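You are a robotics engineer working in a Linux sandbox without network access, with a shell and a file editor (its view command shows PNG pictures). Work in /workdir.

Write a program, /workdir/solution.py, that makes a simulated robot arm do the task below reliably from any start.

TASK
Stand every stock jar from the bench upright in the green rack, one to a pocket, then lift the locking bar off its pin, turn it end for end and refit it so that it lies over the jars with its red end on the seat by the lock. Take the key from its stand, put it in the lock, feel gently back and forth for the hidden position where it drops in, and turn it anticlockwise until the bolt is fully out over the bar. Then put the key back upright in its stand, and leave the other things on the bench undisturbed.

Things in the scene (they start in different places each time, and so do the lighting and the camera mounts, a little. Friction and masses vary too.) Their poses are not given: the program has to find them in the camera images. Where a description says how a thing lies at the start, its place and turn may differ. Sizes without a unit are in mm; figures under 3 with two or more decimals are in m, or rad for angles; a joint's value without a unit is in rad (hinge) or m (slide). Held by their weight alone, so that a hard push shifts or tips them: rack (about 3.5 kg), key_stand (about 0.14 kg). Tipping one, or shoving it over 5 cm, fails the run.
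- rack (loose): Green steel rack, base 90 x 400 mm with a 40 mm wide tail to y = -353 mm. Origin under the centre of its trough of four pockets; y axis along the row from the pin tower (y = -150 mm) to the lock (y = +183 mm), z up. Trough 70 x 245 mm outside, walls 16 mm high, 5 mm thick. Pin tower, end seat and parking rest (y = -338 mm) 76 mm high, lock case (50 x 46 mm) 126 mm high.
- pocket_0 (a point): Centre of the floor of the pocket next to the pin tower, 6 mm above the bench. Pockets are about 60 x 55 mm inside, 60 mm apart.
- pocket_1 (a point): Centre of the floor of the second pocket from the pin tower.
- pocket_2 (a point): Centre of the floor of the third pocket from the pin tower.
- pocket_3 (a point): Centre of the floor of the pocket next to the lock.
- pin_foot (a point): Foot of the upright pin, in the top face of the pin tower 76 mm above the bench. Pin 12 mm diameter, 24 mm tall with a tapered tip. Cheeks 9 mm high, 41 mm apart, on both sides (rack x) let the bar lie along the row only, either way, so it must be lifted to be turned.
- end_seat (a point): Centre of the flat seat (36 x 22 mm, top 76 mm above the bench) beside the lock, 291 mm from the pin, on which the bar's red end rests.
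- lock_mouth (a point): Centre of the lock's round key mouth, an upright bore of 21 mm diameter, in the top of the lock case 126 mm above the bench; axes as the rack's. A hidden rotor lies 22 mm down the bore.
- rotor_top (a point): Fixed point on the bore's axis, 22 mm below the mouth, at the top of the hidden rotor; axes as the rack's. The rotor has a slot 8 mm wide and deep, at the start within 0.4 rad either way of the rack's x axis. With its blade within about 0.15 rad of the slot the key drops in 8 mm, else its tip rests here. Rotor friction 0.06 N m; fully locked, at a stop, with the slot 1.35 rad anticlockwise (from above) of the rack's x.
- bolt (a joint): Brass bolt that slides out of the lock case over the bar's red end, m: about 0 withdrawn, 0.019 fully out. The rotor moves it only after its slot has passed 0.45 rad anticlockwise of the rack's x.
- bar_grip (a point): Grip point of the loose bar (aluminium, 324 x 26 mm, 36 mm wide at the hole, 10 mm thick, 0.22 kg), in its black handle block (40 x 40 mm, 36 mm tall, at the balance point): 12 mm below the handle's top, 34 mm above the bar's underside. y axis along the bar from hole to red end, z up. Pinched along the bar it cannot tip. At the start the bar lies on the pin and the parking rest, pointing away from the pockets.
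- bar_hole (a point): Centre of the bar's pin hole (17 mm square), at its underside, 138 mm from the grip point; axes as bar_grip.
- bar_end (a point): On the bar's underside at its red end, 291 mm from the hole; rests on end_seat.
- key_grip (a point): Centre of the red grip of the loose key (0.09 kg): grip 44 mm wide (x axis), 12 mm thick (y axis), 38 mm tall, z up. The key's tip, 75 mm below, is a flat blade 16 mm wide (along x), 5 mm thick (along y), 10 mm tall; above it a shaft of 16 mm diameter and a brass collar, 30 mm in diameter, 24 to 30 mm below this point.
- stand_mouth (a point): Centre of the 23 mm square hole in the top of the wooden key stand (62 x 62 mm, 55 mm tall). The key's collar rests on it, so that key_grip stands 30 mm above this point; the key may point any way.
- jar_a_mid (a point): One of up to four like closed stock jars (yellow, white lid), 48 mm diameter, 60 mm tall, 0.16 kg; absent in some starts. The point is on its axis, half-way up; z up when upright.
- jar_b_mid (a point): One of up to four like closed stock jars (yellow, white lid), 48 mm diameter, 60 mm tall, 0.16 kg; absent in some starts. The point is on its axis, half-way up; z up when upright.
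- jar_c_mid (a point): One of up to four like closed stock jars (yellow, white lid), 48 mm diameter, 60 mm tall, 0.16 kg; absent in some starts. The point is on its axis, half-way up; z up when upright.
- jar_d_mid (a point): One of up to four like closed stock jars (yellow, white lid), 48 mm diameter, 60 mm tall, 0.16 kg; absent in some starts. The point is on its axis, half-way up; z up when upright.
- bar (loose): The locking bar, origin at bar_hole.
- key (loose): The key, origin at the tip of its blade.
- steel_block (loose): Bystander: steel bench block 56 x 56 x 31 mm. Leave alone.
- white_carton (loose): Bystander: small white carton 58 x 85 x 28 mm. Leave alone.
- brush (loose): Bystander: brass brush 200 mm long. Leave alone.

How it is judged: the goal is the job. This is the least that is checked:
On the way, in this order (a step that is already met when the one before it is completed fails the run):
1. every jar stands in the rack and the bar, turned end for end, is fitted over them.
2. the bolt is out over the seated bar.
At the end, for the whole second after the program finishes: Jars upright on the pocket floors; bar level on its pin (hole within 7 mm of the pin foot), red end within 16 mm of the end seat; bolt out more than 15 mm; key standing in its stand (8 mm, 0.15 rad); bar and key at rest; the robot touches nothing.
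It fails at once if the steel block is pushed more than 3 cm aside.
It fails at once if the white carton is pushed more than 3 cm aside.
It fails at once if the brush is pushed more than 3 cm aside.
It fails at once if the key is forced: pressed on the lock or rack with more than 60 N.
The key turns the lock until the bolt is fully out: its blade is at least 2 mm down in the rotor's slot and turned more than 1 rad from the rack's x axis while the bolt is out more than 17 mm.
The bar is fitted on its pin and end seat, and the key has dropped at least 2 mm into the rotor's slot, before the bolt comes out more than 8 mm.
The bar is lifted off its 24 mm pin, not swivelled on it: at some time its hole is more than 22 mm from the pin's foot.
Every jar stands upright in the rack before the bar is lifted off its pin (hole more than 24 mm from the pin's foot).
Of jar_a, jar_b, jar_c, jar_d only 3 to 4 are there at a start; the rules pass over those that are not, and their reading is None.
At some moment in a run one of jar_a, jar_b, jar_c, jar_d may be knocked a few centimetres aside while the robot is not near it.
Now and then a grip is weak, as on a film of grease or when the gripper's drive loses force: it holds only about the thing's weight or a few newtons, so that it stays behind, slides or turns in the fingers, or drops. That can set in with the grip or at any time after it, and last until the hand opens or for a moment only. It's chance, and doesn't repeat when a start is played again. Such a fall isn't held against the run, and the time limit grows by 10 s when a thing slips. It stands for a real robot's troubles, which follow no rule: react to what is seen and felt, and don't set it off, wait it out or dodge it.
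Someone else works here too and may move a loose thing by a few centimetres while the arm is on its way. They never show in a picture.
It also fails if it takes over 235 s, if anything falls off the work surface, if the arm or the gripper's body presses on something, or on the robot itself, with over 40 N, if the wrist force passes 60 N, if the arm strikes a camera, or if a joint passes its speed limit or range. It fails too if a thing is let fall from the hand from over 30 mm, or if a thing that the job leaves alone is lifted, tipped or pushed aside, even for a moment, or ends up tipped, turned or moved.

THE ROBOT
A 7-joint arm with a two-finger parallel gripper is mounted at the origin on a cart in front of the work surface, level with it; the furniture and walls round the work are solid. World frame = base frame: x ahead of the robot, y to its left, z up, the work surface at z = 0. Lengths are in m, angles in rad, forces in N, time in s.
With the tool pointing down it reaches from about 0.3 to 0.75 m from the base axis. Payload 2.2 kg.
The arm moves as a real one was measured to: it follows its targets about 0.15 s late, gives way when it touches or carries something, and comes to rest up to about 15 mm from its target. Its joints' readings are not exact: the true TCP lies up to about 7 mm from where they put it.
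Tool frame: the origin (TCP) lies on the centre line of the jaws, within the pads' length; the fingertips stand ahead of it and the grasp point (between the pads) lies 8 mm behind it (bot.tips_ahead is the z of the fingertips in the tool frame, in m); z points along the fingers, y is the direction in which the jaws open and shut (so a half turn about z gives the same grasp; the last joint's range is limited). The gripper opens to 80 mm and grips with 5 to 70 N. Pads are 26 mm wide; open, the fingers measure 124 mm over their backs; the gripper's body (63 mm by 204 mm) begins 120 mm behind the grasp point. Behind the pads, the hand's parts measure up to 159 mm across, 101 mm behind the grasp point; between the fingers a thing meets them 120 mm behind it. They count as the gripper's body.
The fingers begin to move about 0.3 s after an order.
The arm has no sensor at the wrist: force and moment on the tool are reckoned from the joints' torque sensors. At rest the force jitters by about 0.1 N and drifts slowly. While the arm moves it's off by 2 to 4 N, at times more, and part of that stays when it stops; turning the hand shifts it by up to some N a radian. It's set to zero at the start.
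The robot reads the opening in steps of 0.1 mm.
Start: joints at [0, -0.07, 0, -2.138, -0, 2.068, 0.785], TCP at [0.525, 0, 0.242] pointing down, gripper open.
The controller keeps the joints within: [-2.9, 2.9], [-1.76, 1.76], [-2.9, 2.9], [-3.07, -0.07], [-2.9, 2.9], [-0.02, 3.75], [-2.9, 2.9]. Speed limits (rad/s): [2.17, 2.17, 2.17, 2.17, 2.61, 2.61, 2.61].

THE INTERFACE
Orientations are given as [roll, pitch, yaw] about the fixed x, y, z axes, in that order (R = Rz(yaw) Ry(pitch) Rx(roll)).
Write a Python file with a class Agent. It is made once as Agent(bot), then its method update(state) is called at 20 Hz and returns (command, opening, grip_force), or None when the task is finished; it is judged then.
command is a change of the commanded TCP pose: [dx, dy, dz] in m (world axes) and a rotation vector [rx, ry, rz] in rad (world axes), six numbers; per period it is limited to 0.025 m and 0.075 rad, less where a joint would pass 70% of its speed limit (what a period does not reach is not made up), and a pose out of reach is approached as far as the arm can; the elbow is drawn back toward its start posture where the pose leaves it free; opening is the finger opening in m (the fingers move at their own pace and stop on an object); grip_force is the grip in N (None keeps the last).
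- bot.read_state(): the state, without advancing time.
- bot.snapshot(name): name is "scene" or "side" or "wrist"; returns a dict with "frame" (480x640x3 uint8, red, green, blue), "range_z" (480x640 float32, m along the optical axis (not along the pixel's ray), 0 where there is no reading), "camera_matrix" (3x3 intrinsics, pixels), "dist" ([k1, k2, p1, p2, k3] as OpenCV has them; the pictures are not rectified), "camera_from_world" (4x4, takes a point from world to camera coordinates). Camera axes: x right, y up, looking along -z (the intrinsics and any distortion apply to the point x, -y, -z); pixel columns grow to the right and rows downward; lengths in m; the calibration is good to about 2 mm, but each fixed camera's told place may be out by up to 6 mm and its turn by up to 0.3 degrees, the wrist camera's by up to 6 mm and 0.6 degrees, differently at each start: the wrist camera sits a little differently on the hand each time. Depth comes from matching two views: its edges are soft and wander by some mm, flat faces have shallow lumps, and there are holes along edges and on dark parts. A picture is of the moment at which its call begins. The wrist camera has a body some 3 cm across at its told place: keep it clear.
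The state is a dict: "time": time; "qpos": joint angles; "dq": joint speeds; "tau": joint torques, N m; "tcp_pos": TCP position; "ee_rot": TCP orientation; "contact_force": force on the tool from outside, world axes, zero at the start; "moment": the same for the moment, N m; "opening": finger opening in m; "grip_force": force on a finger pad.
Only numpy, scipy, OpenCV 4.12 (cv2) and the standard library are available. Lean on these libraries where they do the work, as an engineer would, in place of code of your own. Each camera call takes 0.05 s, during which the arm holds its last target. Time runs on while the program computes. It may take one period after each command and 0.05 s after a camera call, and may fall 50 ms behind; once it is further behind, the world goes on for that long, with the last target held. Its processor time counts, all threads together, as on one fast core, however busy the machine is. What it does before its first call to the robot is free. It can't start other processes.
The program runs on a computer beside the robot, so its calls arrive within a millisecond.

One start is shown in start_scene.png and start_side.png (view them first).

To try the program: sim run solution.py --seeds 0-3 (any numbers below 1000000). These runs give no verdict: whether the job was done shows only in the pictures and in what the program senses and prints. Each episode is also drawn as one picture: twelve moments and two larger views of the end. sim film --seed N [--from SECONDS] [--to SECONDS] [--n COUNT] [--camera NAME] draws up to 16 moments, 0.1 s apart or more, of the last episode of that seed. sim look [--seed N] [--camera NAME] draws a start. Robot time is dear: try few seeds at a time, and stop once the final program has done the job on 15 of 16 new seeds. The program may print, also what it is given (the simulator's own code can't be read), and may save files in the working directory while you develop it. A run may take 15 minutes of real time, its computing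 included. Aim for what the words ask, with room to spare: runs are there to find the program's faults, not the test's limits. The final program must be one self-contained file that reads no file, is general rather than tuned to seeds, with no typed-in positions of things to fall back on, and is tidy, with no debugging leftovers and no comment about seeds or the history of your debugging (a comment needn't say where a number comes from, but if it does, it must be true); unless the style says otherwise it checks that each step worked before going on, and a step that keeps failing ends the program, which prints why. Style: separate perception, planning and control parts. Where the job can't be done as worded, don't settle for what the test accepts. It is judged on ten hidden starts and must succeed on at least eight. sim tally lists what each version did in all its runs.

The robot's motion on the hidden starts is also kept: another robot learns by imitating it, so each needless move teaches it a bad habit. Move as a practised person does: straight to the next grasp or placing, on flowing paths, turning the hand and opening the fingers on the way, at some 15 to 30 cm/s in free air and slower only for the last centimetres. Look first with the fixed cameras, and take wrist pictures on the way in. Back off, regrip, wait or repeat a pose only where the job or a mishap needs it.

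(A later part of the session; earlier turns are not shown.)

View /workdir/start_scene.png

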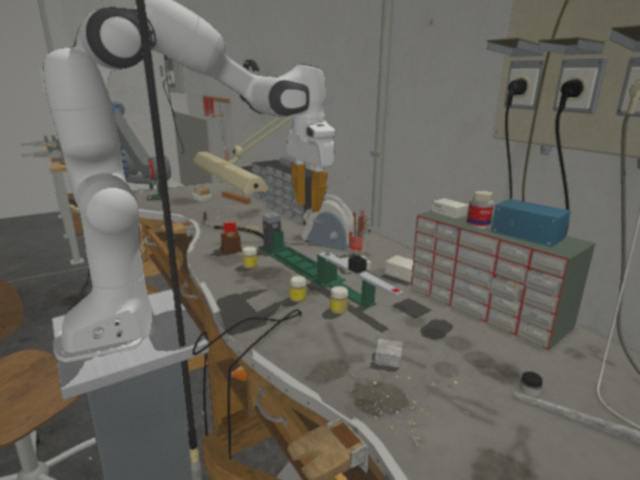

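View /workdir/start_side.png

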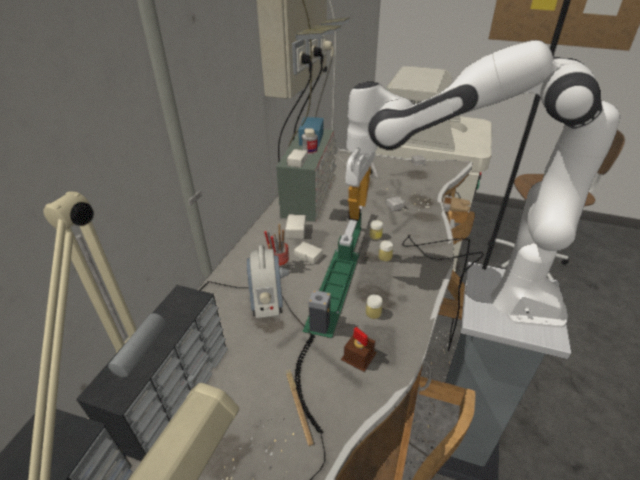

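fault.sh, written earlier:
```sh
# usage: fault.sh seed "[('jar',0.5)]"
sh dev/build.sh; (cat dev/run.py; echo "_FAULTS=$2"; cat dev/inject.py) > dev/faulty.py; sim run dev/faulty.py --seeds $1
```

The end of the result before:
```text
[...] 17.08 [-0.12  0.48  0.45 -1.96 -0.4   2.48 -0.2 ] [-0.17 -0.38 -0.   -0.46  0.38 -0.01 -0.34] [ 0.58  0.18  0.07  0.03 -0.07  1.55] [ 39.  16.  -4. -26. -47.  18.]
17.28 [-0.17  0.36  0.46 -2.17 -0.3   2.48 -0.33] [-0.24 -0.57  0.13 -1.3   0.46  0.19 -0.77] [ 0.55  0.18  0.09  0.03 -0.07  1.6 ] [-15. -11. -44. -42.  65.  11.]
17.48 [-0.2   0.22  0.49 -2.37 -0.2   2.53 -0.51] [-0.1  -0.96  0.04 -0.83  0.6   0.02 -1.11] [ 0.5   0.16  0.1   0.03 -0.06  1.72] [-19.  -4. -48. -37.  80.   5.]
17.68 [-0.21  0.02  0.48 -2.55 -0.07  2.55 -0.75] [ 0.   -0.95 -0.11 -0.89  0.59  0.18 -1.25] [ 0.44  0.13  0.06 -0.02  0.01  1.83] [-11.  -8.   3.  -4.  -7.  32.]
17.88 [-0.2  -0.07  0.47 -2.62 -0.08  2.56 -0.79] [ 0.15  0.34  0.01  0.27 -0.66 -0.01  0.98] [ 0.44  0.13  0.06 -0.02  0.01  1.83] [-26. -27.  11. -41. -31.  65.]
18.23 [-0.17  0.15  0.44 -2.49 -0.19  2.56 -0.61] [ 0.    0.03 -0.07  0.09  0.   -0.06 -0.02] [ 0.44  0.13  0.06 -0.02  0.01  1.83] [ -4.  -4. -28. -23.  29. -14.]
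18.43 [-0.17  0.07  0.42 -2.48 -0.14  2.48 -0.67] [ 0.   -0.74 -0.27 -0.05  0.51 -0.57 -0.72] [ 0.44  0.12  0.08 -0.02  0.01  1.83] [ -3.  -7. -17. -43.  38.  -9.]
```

```bash
cd /workdir && cat > /tmp/e8.py <<'E'
import sys; sys.path.append('dev')
from ed import sub
s=open('parts/3b_plan.py').read()
a=s.index("def choose_grasp"); b=s.index("def placing_stance")
sub('3b_plan',s[a:b],'''def pinch_axes(kind, rotation, yaw):
    """Directions, in the thing's frame, along which the jaws could pinch it, each with its axis."""
    if kind is not JAR_KIND:
        return [(side * np.eye(3)[axis], axis) for axis in kind.jaws for side in (-1, 1)]
    level, ways = (np.cross(UP, rotation[:, 2]), 2) if lean_of(rotation) > FALLEN else (turn(UP * yaw)[:, 1], 24)
    first = unit(rotation.T @ level * [1, 1, 0])
    return [(turn(UP * way * 2 * np.pi / ways) @ first, 1) for way in range(ways)]


def choose_grasp(thing, yaw, scene):
    """The clearest grasp, as near this yaw as may be.

    A standing thing is taken from its top. A fallen one is taken at a slant, which shares the
    turn upright between taking and placing, and with less room in the jaws if need be.
    """
    kind, rotation, fallen = thing.kind, thing.pose[:3, :3], lean_of(thing.pose) > FALLEN
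    if lean_of(thing.pose) < 0.06:
        rotation = turn(turn_between(rotation[:, 2], UP)) @ rotation
    obstacles = scene.obstacles(without=thing, margin=0.004 if fallen else 0.008)
    slants, rooms = (SLANTS, (0.026, 0.012)) if fallen else ((0.0,), (0.026,))
    options = []
    for (jaws, axis), slant, room in product(pinch_axes(kind, rotation, yaw), slants, rooms):
        approach = turn(jaws * slant) @ -UP
        on_thing = make_pose(kind.reach * approach, np.c_[np.cross(jaws, approach), jaws, approach])
        pose = make_pose(thing.pose[:3, 3], rotation) @ on_thing
        if pose[2, 2] > -np.cos(1.2) or abs(pose[2, 1]) > 0.65:
            continue
        stance, width = hand_stance(pose), 2 * kind.shape.parts[0].half[axis]
        body = hand_points(width + room)
        overlap = max(lowest_height(stance, body, obstacles) + 0.002 - stance[2], 0.0)
        if fallen and overlap > 0.02:
            continue
        stance[2] += min(overlap, 0.015)
        cannot_stand = abs(slant) > CROSSWISE or apply(on_thing, body)[:, 2].min() < kind.shape.low[2] + 0.003
        cost = (150 * overlap + 0.2 * abs(stance[5] - yaw) + slant ** 2 + stance[3:5] @ stance[3:5]
                + 2 * abs(pose[2, 1]) + 1.5 * (axis != kind.jaws[0]) + 2 * cannot_stand - 50 * room)
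        options.append((cost, Grasp(stance, jaws, width, width + room)))
    for _, grasp in sorted(options, key=lambda option: option[0]):
        if reachable(grasp.stance):
            return grasp
    raise Mishap(f"the {kind.name} lies so that the hand cannot take it")


''')
sub('3b_plan','''CROSSWISE = 1.35 ''','''FALLEN = 0.45           # the lean beyond which a thing counts as fallen
SLANTS = (0.0, 0.45, -0.45, 0.75, -0.75, 0.95, -0.95, 1.2, -1.2, 1.55, -1.55)
CROSSWISE = 1.35 ''')
sub('3b_plan','''def next_jar(scene):''','''def next_jar(scene, hand_position):''')
sub('3b_plan','''        """A lost jar first, then one that is in the rack's way; a fallen one last, when there is room."""
        jar, (across, along, _) = jars[pair[0]], places[pair[0]]
        return not jar.lost, abs(across) > 0.065, lean_of(jar.pose) > 0.5, -along
''','''        """First a jar that is lost, at hand or in the rack's way; a fallen one last, when there is room."""
        jar, (across, along, _) = jars[pair[0]], places[pair[0]]
        at_hand = norm(jar.pose[:3, 3] - hand_position) < 0.03
        return not jar.lost, not at_hand, abs(across) > 0.065, lean_of(jar.pose) > FALLEN, -along
''')
sub('0_head','from collections import Counter, deque, namedtuple\n','from collections import Counter, deque, namedtuple\nfrom itertools import product\n')
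sub('5_job','next_jar(self.scene)','next_jar(self.scene, self.arm.stance[:3])')
sub('5_job','grasp.stance[5], scene.obstacles(without=thing))','grasp.stance[5], scene)')
sub('4a_arm','''        step /= max(1.0, norm(step[:3]) / 0.0245, norm(step[3:]) / 0.074,
                    np.max(np.abs(to_joints @ step) / (0.65 * JOINT_SPEED * PERIOD)))
''','''        haste = max(1.0, np.max(np.abs(to_joints @ step) / (0.62 * JOINT_SPEED * PERIOD)))
        self.held_up += PERIOD * (1 - 1 / haste)
        step /= max(haste, norm(step[:3]) / 0.0245, norm(step[3:]) / 0.074)
''')
sub('4a_arm','''self.time, self.joints = state["time"], np''','''self.time, self.joints = state["time"] - self.held_up, np''')
sub('4a_arm','''        self.opening_order, self.grip_order =''','''        self.held_up = 0.0              # the path's clock runs slow while the joints cannot keep up
        self.opening_order, self.grip_order =''')
sub('4a_arm','''        if self.time_astray > 0.35:
            self.commanded = displaced(self.commanded, -0.1 * error * (excess != 0))''','''        if self.time_astray > 0.35 and norm(self.force) < self.FREE_FORCE:
            self.commanded = displaced(self.commanded, -0.07 * error * (excess != 0))''')
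sub('4a_arm','''    JOINT_SPRING = ''','''    FREE_FORCE = 11.0                           # the reckoned force stays below this in free air
    JOINT_SPRING = ''')
sub('4b_skills','''        self.last_blow = -np.inf
''','''        self.struck = False
''')
sub('4b_skills','''        if (abs(arm.force[2]) > 22 or norm(arm.force) > 34) and arm.time > self.last_blow + 1.5:
            self.last_blow = arm.time
            arm.path = Path(arm.stance)
''','''        if self.struck:         # give way until the force is gone
            arm.path.origin[:3] += PERIOD * 0.004 * arm.force
            self.struck = norm(arm.force) > arm.FREE_FORCE
        elif abs(arm.force[2]) > 20 or norm(arm.force) > 28:
            arm.path, self.struck = Path(arm.stance), True
''')
sub('4b_skills','''        if arm.time_astray > 1.5:''','''        if arm.time_astray > 2.0:''')
sub('5_job','''        if hand.load:
            hand.move(rise(0.012))''','''        yield from hand.wait(1.0, lambda: not hand.struck)
        if hand.load:
            hand.move(rise(0.012))''')
sub('5_job','''    def advance(self):
        if self.arm.time > self.TIME_LIMIT:''','''    def advance(self, time):
        if time > self.TIME_LIMIT:''')
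sub('5_job','self.advance()','self.advance(state["time"])')
E
python3 /tmp/e8.py; sed -i "s/ref=a.path.at(st\['time'\]-a.LAG)/ref=a.path.at(st['time']-a.held_up-a.LAG)/" dev/logger.py; sh dev/fault.sh 12 "[('jar',0.4),('jar',0.7),('jar',0.55),('jar',0.35),('bar',0.5)]"
```

```text
seed 12: ran (25.62 s, 1.27 s of it while the program computed)
  peaks (forces smoothed over 0.04 s; joint_speed as a share of its limit): {'wrist_N': 3.33, 'joint_speed': 0.64}; upsets: ['jar_a knocked at 13.1 s']
  printed:
    inject 3.17 jar [ 4.650e-01 -3.520e-01  6.900e-02 -1.000e-03 -4.000e-03  1.555e+00]
    3.9 s, racking jar 1: the jar slipped out of the fingers
    inject 10.79 jar [ 4.910e-01  1.790e-01  8.300e-02  1.000e-03 -2.000e-03  1.555e+00]
    inject 15.09 jar [ 0.557 -0.03   0.086  0.005 -0.007  1.554]
    15.9 s, racking jar 2: the jar slipped out of the fingers
    19.9 s, racking jar 2: the wrist camera does not show what the hand is going for
    20.4 s, racking jar 2: the jar lies so that the hand cannot take it
    22.1 s, racking jar 2: the jar lies so that the hand cannot take it
    22.6 s, racking jar 2: the jar lies so that the hand cannot take it
    23.1 s, racking jar 2: the jar lies so that the hand cannot take it
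    23.6 s, racking jar 2: the jar lies so that the hand cannot take it
    24.1 s, racking jar 2: the jar lies so that the hand cannot take it
    24.1 s: giving up: racking jar 2 failed 8 times; the last time: the jar lies so that the hand cannot take it
    /workdir/data/run_92870.pkl
seed 12 drawn, picture: /workdir/pics/film_29_12.png
1 run
```

```bash
cd /workdir && python3 dev/pl.py 92870 9 24;  python3 dev/shots.py 92870 15 22.5 | grep -v BAD | cut -c1-150 | awk '/^t/{n=0} n++<3'
```

View /workdir/pics/b.png

```text
9.04 travel/wait | 9.19 travel/look | 9.24 take/wait | 10.04 travel/wait | 10.54 travel/look | 10.59 lower/wait_for_path/wait | 10.84 lower/wait | 11.44 wait_until_open/wait | 11.99 look | 12.04 travel/wait | 13.29 travel/look | 13.34 travel/wait | 13.69 travel/look | 13.74 take/wait | 14.49 travel/wait | 14.94 travel/look | 14.99 travel/wait | 15.49 travel/look | 15.54 travel/wait_for_path/wait | 15.94 wait | 16.94 look_for/look | 17.09 travel/wait | 18.88 travel/look | 18.93 travel/wait | 19.28 travel/look | 19.33 travel/wait_for_path/wait | 19.88 travel/look | 19.93 wait | 20.23 look_for/look | 20.43 wait | 20.77 look_for/look | 20.97 look_for/wait_for_path/wait | 22.03 look_for/look | 22.08 wait | 22.41 look_for/look | 22.62 wait | 22.93 look_for/look | 23.08 wait | 23.39 look_for/look | 23.60 wait | 23.93 look_for/look | t 15.54 wrist
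    RACK good [470.62 147.17   0.32] d [-0.26 -0.27  0.04  0.03 -0.02  3.38] sup 0.73 stray 0.00 hol 0.00 [0.16 0.42]
t 17.09 wrist
    JAR good [559.01 195.87  24.2 ] d [ -1.07  -0.05  -9.97   8.1  369.93  50.6 ] sup 0.97 stray 0.00 hol 0.00 [0.2 0.2]
    JAR good [558.8  195.87  24.2 ] d [ -0.2    0.     0.   -48.58  -9.25   1.98] sup 0.96 stray 0.00 hol 0.00 [0.21 0.21]
t 18.93 wrist
t 19.33 wrist
t 19.93 wrist
    JAR None
t 20.43 wrist
    JAR good [ 435.76 -333.2    30.62] d [  -6.16    1.01   -8.04  -12.96  556.1  -530.2 ] sup 0.96 stray 0.01 hol 0.00 [0.3  0.34]
    JAR good [ 436.48 -333.62   30.53] d [  0.72  -0.42  -0.09  29.45  26.83 138.73] sup 1.00 stray 0.00 hol 0.00 [0.33 0.36]
t 20.97 wrist
t 22.08 wrist
    JAR None
    JAR good [ 436.44 -335.06   30.62] d [   5.06   -2.89   -7.97 -307.99 -545.    -57.93] sup 0.99 stray 0.00 hol 0.00 [0.33 0.31]
```

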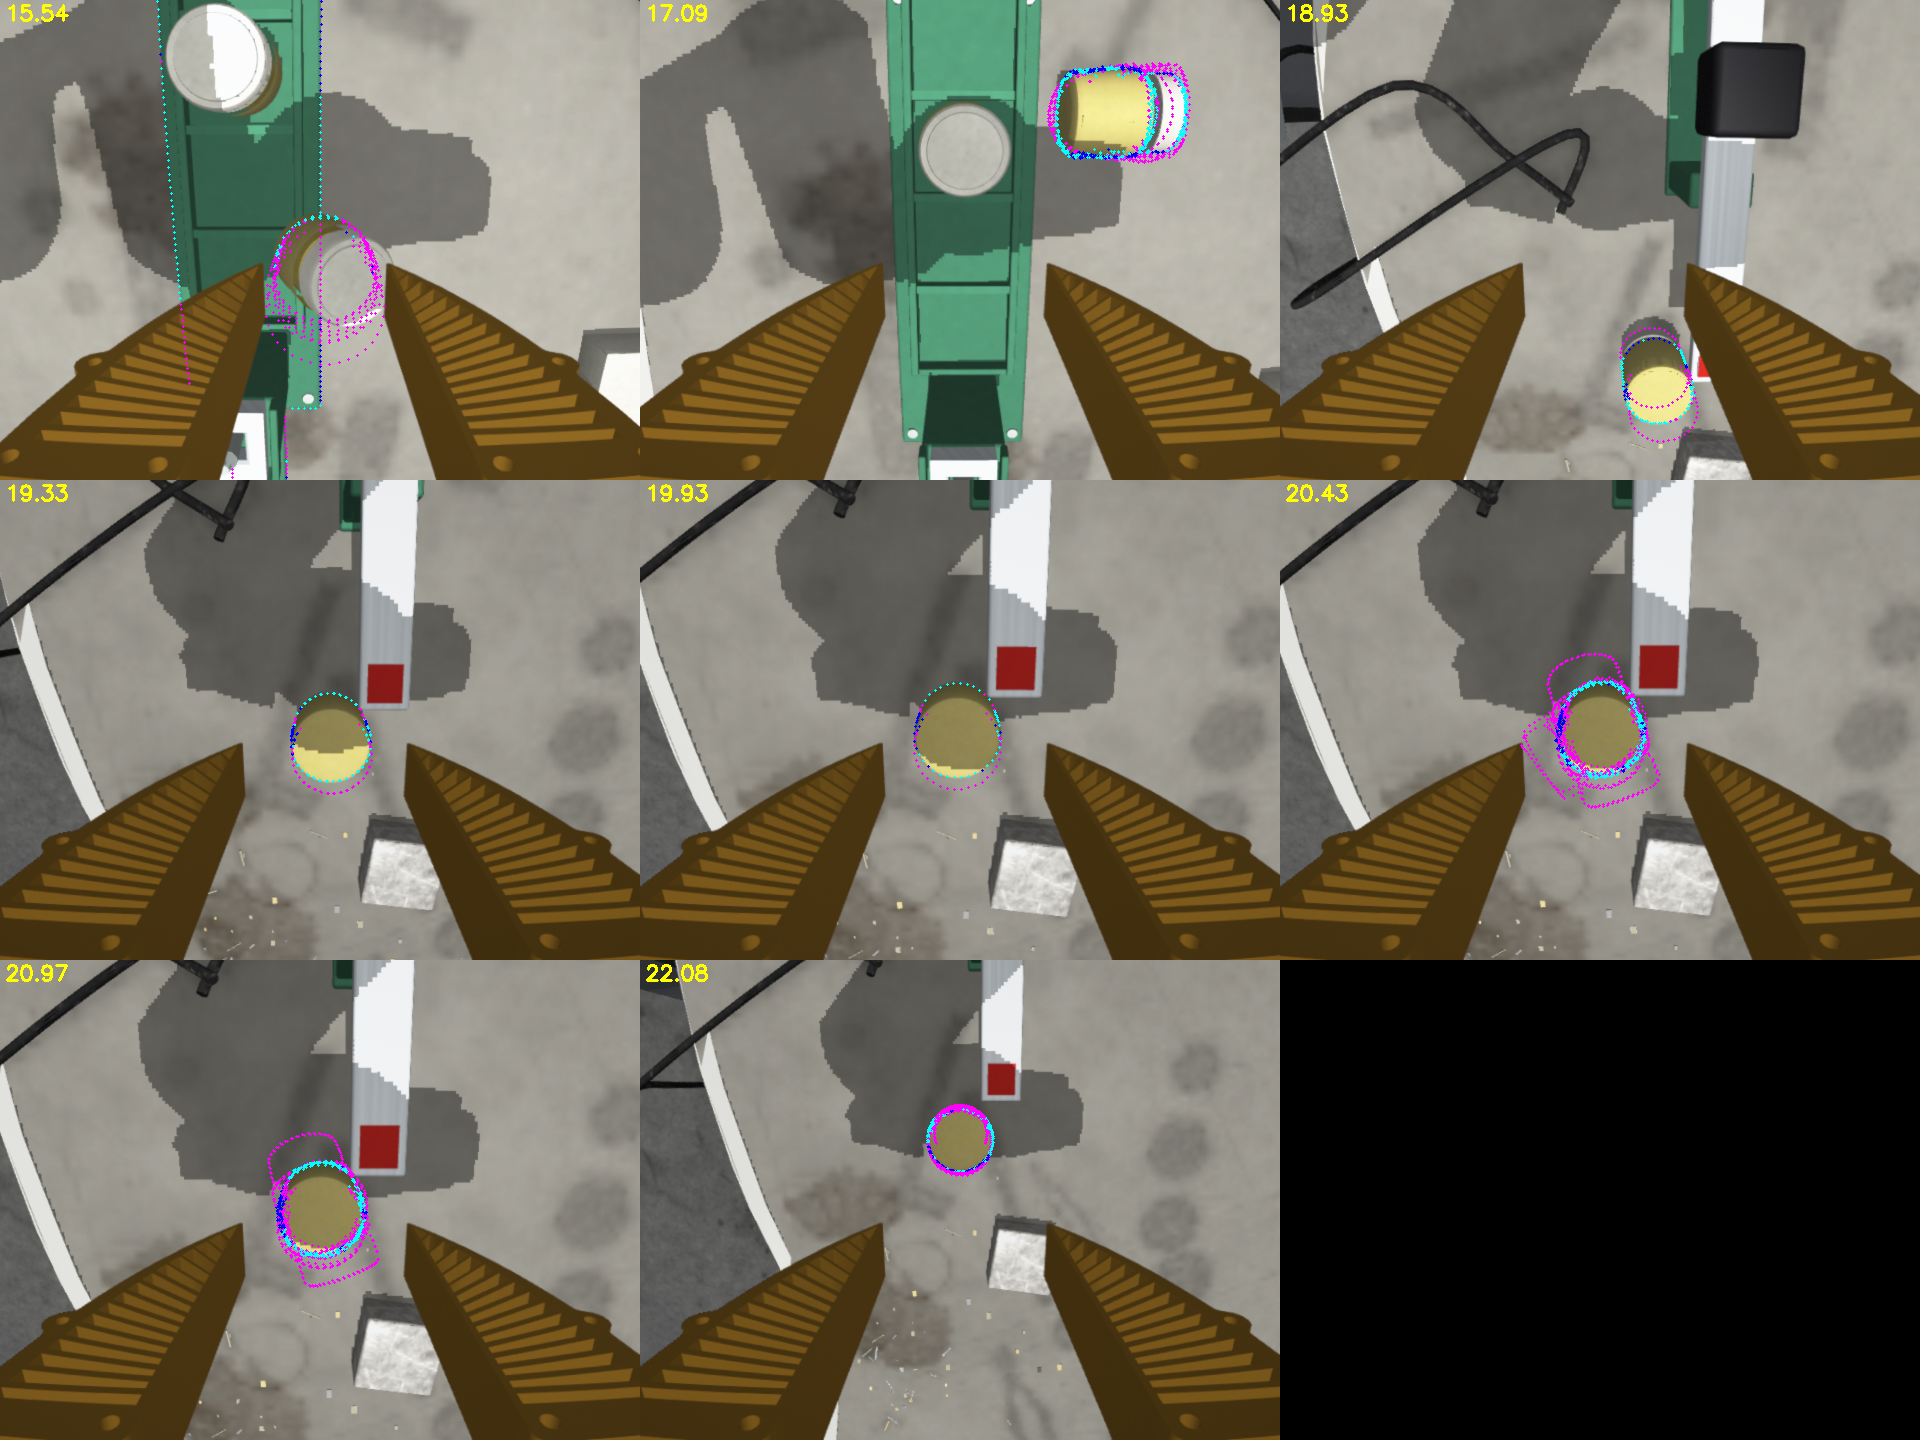

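```bash
cd /workdir && python3 dev/shots.py 92870 3.5 6 | grep -v BAD | cut -c1-150 | head -8; cat > /tmp/e9.py <<'E'
import sys; sys.path.append('dev')
from ed import sub
sub('3b_plan','''SLANTS = (0.0, 0.45, -0.45, 0.75, -0.75, 0.95, -0.95, 1.2, -1.2, 1.55, -1.55)
CROSSWISE = 1.35        # a thing held at a greater slant than this cannot be stood up
''','''SLANTS = [0.0] + [side * slant for slant in (0.45, 0.75, 0.95, 1.2, 1.55, 2.1, 2.35, 2.65) for side in (-1, 1)]
CROSSWISE = 1.35        # a thing held at a greater slant than this can only be laid on its side
''')
sub('3b_plan','''        cannot_stand = abs(slant) > CROSSWISE or apply(on_thing, body)[:, 2].min() < kind.shape.low[2] + 0.003
        cost = (150 * overlap + 0.2 * abs(stance[5] - yaw) + slant ** 2 + stance[3:5] @ stance[3:5]
                + 2 * abs(pose[2, 1]) + 1.5 * (axis != kind.jaws[0]) + 2 * cannot_stand - 50 * room)
''','''        if abs(slant) > CROSSWISE:
            placing = 4 + (abs(slant) - np.pi / 2) ** 2
        else:
            placing = slant ** 2 + 4 * (apply(on_thing, body)[:, 2].min() < kind.shape.low[2] + 0.003)
        cost = (150 * overlap + 0.2 * abs(stance[5] - yaw) + stance[3:5] @ stance[3:5] + placing
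                + 2 * abs(pose[2, 1]) + 1.5 * (axis != kind.jaws[0]) - 50 * room)
''')
sub('3b_plan','''            lying = DOWN @ load.held[:3, :3]
''','''            hanging = DOWN @ load.held[:3, :3]
            lying = turn(turn_between(hanging[:, 2], hanging[:, 2] * [1, 1, 0])) @ hanging
''')
sub('3b_plan','''    level, ways = (np.cross(UP, rotation[:, 2]), 2) if lean_of(rotation) > FALLEN else (turn(UP * yaw)[:, 1], 24)
''','''    lying = FALLEN < lean_of(rotation) < np.pi - FALLEN
    level, ways = (np.cross(UP, rotation[:, 2]), 2) if lying else (turn(UP * yaw)[:, 1], 24)
''')
E
python3 /tmp/e9.py; sh dev/fault.sh 12 "[('jar',0.4),('jar',0.7),('jar',0.55),('jar',0.35),('bar',0.5)]"
```

```text
t 5.17 wrist
    JAR None
seed 12: ran (98.93 s, 1.63 s of it while the program computed)
  peaks (forces smoothed over 0.04 s; joint_speed as a share of its limit): {'wrist_N': 11.85, 'joint_speed': 0.68}; upsets: ['jar_a knocked at 13.1 s']
  printed:
    inject 3.15 jar [ 4.640e-01 -3.520e-01  6.900e-02 -1.000e-03 -4.000e-03  1.555e+00]
    3.9 s, racking jar 1: the jar slipped out of the fingers
    inject 10.76 jar [ 5.010e-01  1.790e-01  8.300e-02  1.000e-03 -1.000e-03  1.555e+00]
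    inject 15.11 jar [ 0.557 -0.03   0.086  0.005 -0.007  1.553]
    15.9 s, racking jar 2: the jar slipped out of the fingers
    20.0 s, racking jar 2: the wrist camera does not show what the hand is going for
    inject 38.77 jar [ 0.361  0.193  0.059  0.003 -0.006  1.556]
    39.4 s, racking jar 2: the jar caught on the pocket's wall
    40.9 s, racking jar 2: the jar has turned in the fingers
    inject 64.92 bar [ 0.467 -0.141  0.157 -0.003 -0.004 -0.01 ]
    65.3 s, turning the bar: the bar slipped out of the fingers
    96.7 s: the job is done
    /workdir/data/run_92870.pkl
seed 12 drawn, picture: /workdir/pics/film_30_12.png
1 run
```

```bash
cd /workdir && python3 dev/pl.py 92870 14 80;  python3 dev/shots.py 92870 3.9 8 all| cut -c1-150 | awk '/^t/{n=0} n++<9'; cp pics/b.png pics/b1.png; python3 dev/shots.py 92870 36 48 | cut -c1-150 | awk '/^t/{n=0} n++<5'
```

View /workdir/pics/a.png

View /workdir/pics/film_30_12.png

```text
14.01 take/wait | 14.51 travel/wait | 14.96 travel/look | 15.01 travel/wait | 15.51 travel/look | 15.56 travel/wait_for_path/wait | 15.96 wait | 16.96 look_for/look | 17.18 travel/wait | 18.99 travel/look | 19.04 travel/wait | 19.39 travel/look | 19.44 travel/wait_for_path/wait | 19.99 travel/look | 20.04 wait | 20.34 look_for/look | 20.56 travel/wait | 21.88 travel/look | 21.93 travel/wait | 22.30 travel/look | 22.35 take/wait | 23.17 travel/wait | 26.02 travel/look | 26.07 travel/wait | 26.57 travel/look | 26.62 wait_for_path/wait | 26.72 wait | 27.77 wait_until_open/wait | 28.22 look | 28.27 travel/wait | 30.62 travel/look | 30.67 travel/wait | 31.02 travel/look | 31.07 take/wait | 31.77 travel/wait | 33.97 travel/look | 34.02 travel/wait | 34.42 travel/look | 34.47 wait_for_path/wait | 34.57 wait | 35.47 wait_until_open/wait | 35.92 look | 35.97 travel/wait | 37.17 travel/look | 37.22 travel/wait | 37.57 travel/look | 37.62 take/wait | 38.37 travel/wait | 38.47 travel/look | 38.52 travel/wait | 39.02 travel/look | 39.07 lower/wait_for_path/wait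 | 39.32 lower/wait | 39.62 look | 39.67 wait | 40.27 travel/look | 40.42 travel/wait_for_path/wait | 41.07 travel/look | 41.12 wait | 41.72 travel/wait | 42.17 travel/look | 42.23 travel/wait | 42.67 travel/look | 42.73 wait_for_path/wait | 42.83 wait | 43.58 wait_until_open/wait | 43.98 look | 44.02 look_for/look | 44.12 travel/wait | 44.77 travel/look | 44.83 travel/wait | 45.23 travel/look | 45.27 take/wait | 46.08 travel/wait | 46.17 travel/look | 46.23 travel/wait | 46.73 travel/look | 46.77 lower/wait_for_path/wait | 47.02 lower/wait | 47.62 wait_until_open/wait | 48.17 look | 48.23 travel/wait | 49.73 travel/look | 49.77 travel/wait | 50.12 travel/look | 50.17 take/wait | 50.88 travel/wait | 53.23 travel/look | 53.27 travel/wait | 53.77 travel/look | 53.83 wait_for_path/wait | 53.92 wait | 54.92 wait_until_open/wait | 55.38 look | 55.42 travel/wait | 57.42 travel/look | 57.48 travel/wait | 57.83 travel/look | 57.88 take/wait | 58.58 travel/wait | 59.62 travel/look | 59.67 travel/wait | 60.17 travel/look | 60.23 lower/wait_for_path/wait | 60.58 lower/wait | 61.17 wait_until_open/wait | 61.73 look | 61.77 travel/wait | 63.23 travel/look | 63.27 travel/wait | 63.62 travel/look | 63.67 take/wait | 64.38 travel/wait | 65.78 wait | 66.83 look_for/look | 66.97 travel/wait | 68.62 travel/look | 68.67 travel/wait | 69.17 travel/look | 69.22 take/wait | 69.97 travel/wait | 72.57 travel/look | 72.62 travel/wait | 73.02 travel/look | 73.07 wait_for_path/wait | 73.17 wait | 74.37 wait_until_open/wait | 74.82 look | 74.87 travel/wait | 77.72 travel/look | 77.77 travel/wait | 78.12 travel/look | 78.17 take/wait | 78.87 travel/wait | t 5.00 side
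t 5.05 scene
    RACK good [470.86 146.35  -0.01] d [  8.4   -0.64  -0.01   0.     0.06 -10.29] sup 0.82 stray 0.02 hol 0.00 [0.38 0.99]
    RACK good [471.94 145.97  -0.07] d [  9.48  -1.01  -0.07  -0.09   0.09 -11.48] sup 0.76 stray 0.01 hol 0.00 [0.91 1.31]
t 5.15 wrist
    JAR None
t 6.60 wrist
    JAR BAD [ 365.25 -342.17   50.19] d [ -3.67   1.    20.19  -0.09  -0.23 -25.18] sup 1.00 stray 0.00 hol 0.43 [0.34 0.36]
    JAR BAD [ 365.07 -344.81   31.67] d [50.15 52.36  1.67 -0.46 -0.03 29.46] sup 0.00 stray 0.43 hol 0.00 [0.32 0.58]
    JAR BAD [ 365.12 -342.26   50.48] d [  -5.17   -0.46   -4.71  145.31 -494.11  495.22] sup 1.00 stray 0.00 hol 0.40 [0.27 0.28]
    JAR BAD [ 364.78 -342.22   50.44] d [ -0.34   0.04  -0.04  23.48  -3.87 144.04] sup 1.00 stray 0.00 hol 0.42 [0.35 0.37]
    JAR good [ 365.11 -343.08   30.45] d [   5.03   -3.47   -7.98 -229.18 -587.09  253.03] sup 1.00 stray 0.00 hol 0.00 [0.32 0.32]
    JAR good [ 365.64 -342.62   30.43] d [ 0.53  0.46 -0.02 13.25 -6.27 23.75] sup 1.00 stray 0.00 hol 0.00 [0.54 0.48]
    JAR BAD [ 364.96 -341.9    50.46] d [  -4.5     4.89   -3.98 -515.12 -451.23   33.89] sup 1.00 stray 0.00 hol 0.42 [0.24 0.27]
    JAR BAD [ 365.02 -342.06   50.42] d [  0.06  -0.16  -0.03  26.2   -2.41 266.68] sup 1.00 stray 0.00 hol 0.41 [0.33 0.34]
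t 37.22 wrist
    JAR good [355.63 186.7   29.87] d [-0.31  0.07 -0.52  0.59  1.01 24.76] sup 0.98 stray 0.01 hol 0.00 [0.22 0.22]
t 37.62 wrist
    JAR good [355.58 186.94  29.9 ] d [-0.05  0.24  0.03  0.88  1.52 22.37] sup 0.99 stray 0.00 hol 0.00 [0.25 0.28]
t 38.52 wrist
    RACK good [469.96 147.46   0.13] d [-0.63  0.37 -0.2  -0.01  0.02 -0.67] sup 0.85 stray 0.00 hol 0.00 [0.43 0.68]
    JAR good [355.48 187.17  30.15] d [-0.09  0.14  0.07  1.65  0.08  0.01] sup 0.98 stray 0.00 hol 0.00 [0.24 0.27]
t 39.07 wrist
    RACK good [470.02 147.18   0.14] d [ 0.06 -0.28  0.01  0.17  0.1   4.27] sup 0.87 stray 0.00 hol 0.00 [0.22 0.77]
    JAR good [411.01 233.35  84.17] d [-0.04 -0.02 -0.   -0.13  0.13 -0.  ] sup 0.98 stray 0.00 hol 0.02 [0.23 0.26]
t 39.67 wrist
    JAR BAD [473.31 239.58  56.79] d [ 0.3   1.05  1.83 -1.89  0.58 -0.01] sup 0.77 stray 0.07 hol 0.57 [0.59 0.4 ]
    JAR BAD [473.39 238.12  40.31] d [ 0.2  -0.64  1.35 19.45  0.3   0.21] sup 0.90 stray 0.02 hol 0.30 [0.37 0.31]
    JAR BAD [473.42 237.72  40.31] d [  0.37   7.01  -2.53 291.66  -3.17   2.94] sup 0.79 stray 0.38 hol 0.25 [0.38 0.31]
    JAR BAD [473.38 237.81  40.42] d [  0.19  -0.96   1.46 289.59  -3.13   2.91] sup 0.90 stray 0.00 hol 0.25 [0.37 0.3 ]
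t 40.42 wrist
    RACK good [470.01 146.91   0.45] d [-0.02 -0.27  0.32  0.25 -0.   -0.01] sup 0.68 stray 0.00 hol 0.03 [0.18 1.11]
    JAR BAD [470.61 238.14  67.46] d [ 0.31  0.46  0.9  -2.36  0.69 -0.  ] sup 0.83 stray 0.05 hol 0.52 [0.55 0.41]
    JAR BAD [470.57 237.2   50.85] d [ 0.2  -0.7   0.3  12.41  0.49  0.05] sup 0.94 stray 0.01 hol 0.30 [0.35 0.3 ]
    JAR BAD [470.6  238.62  67.5 ] d [  0.3    0.94   0.95 -38.25   1.13  -0.15] sup 0.83 stray 0.05 hol 0.56 [0.52 0.35]
t 41.12 wrist
    RACK good [469.83 147.57   0.42] d [-0.18  0.66 -0.03  0.15 -0.   -1.15] sup 0.75 stray 0.00 hol 0.00 [0.15 1.  ]
    JAR BAD [470.76 239.48  99.17] d [ 0.25  0.73  0.78 -2.1   0.64  0.  ] sup 0.82 stray 0.05 hol 0.55 [0.56 0.4 ]
    JAR BAD [470.5  238.35  82.63] d [-0.03 -0.65  0.23 18.02  0.41  0.02] sup 0.96 stray 0.02 hol 0.28 [0.35 0.29]
    JAR BAD [470.75 239.57  99.27] d [  0.25   0.82   0.87 -26.09   0.92  -0.03] sup 0.84 stray 0.05 hol 0.55 [0.56 0.36]
t 42.23 wrist
    JAR BAD [462.55 233.67 117.32] d [ 0.35  0.66  0.68 -1.48  0.74  0.  ] sup 0.83 stray 0.02 hol 0.51 [0.59 0.38]
    JAR BAD [462.14 232.48 100.83] d [-0.07 -0.63  0.19 22.1  -1.24  0.01] sup 0.96 stray 0.00 hol 0.24 [0.36 0.31]
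    JAR BAD [462.5  233.92 117.49] d [  0.31   0.91   0.85 -32.05   3.29  -0.01] sup 0.84 stray 0.04 hol 0.56 [0.52 0.35]
    JAR BAD [462.21 232.29 100.87] d [-0.67 -8.8   0.18  8.21 -0.09 -0.  ] sup 0.96 stray 0.00 hol 0.22 [0.35 0.32]
t 42.73 wrist
    JAR BAD [376.41 194.82 104.33] d [ 0.5   0.15  0.82 -0.98  1.56 -0.  ] sup 0.82 stray 0.03 hol 0.53 [0.53 0.37]
    JAR BAD [375.56 194.15  87.78] d [ -0.42  -0.53   0.27  15.61 -10.72   0.04] sup 0.96 stray 0.01 hol 0.27 [0.37 0.34]
    JAR BAD [376.29 194.97 104.43] d [  0.38   0.3    0.92 -15.47  12.16  -0.05] sup 0.82 stray 0.02 hol 0.56 [0.6  0.41]
    JAR BAD [375.64 194.24  87.79] d [  -0.34   -0.44    0.28  233.61 -170.56    0.57] sup 0.94 stray 0.01 hol 0.26 [0.39 0.31]
t 44.02 wrist
    JAR BAD [355.05 189.32  46.76] d [-1.36  3.64 -1.88  6.46 10.82  2.99] sup 0.93 stray 0.20 hol 0.53 [0.4  0.37]
t 44.12 wrist
    JAR good [352.82 187.21  29.91] d [-3.59  1.53 -0.09 -0.03  0.79  7.6 ] sup 0.99 stray 0.00 hol 0.00 [0.24 0.26]
t 44.83 wrist
    JAR good [352.77 187.21  29.93] d [-0.05 -0.    0.01  0.29  0.41 30.7 ] sup 1.00 stray 0.00 hol 0.00 [0.26 0.27]
t 45.27 wrist
    JAR good [352.78 187.29  29.89] d [ 0.01  0.08 -0.03  0.03  0.46 -6.36] sup 1.00 stray 0.00 hol 0.02 [0.27 0.27]
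t 46.23 wrist
    RACK good [470.2  147.5    0.09] d [ 0.37 -0.07 -0.33 -0.01 -0.   -2.07] sup 0.86 stray 0.00 hol 0.00 [0.43 0.66]
    JAR good [352.31 187.66  30.14] d [-0.08  0.11  0.06 -1.07  0.08 -0.  ] sup 0.99 stray 0.00 hol 0.00 [0.23 0.26]
t 46.77 wrist
    RACK good [470.06 147.38   0.09] d [-0.14 -0.12  0.01  0.07  0.12  3.76] sup 0.86 stray 0.00 hol 0.00 [0.21 0.67]
    JAR good [409.6  233.89  84.55] d [-0.02  0.04  0.02 -0.94  0.13 -0.01] sup 0.98 stray 0.00 hol 0.00 [0.24 0.26]
```

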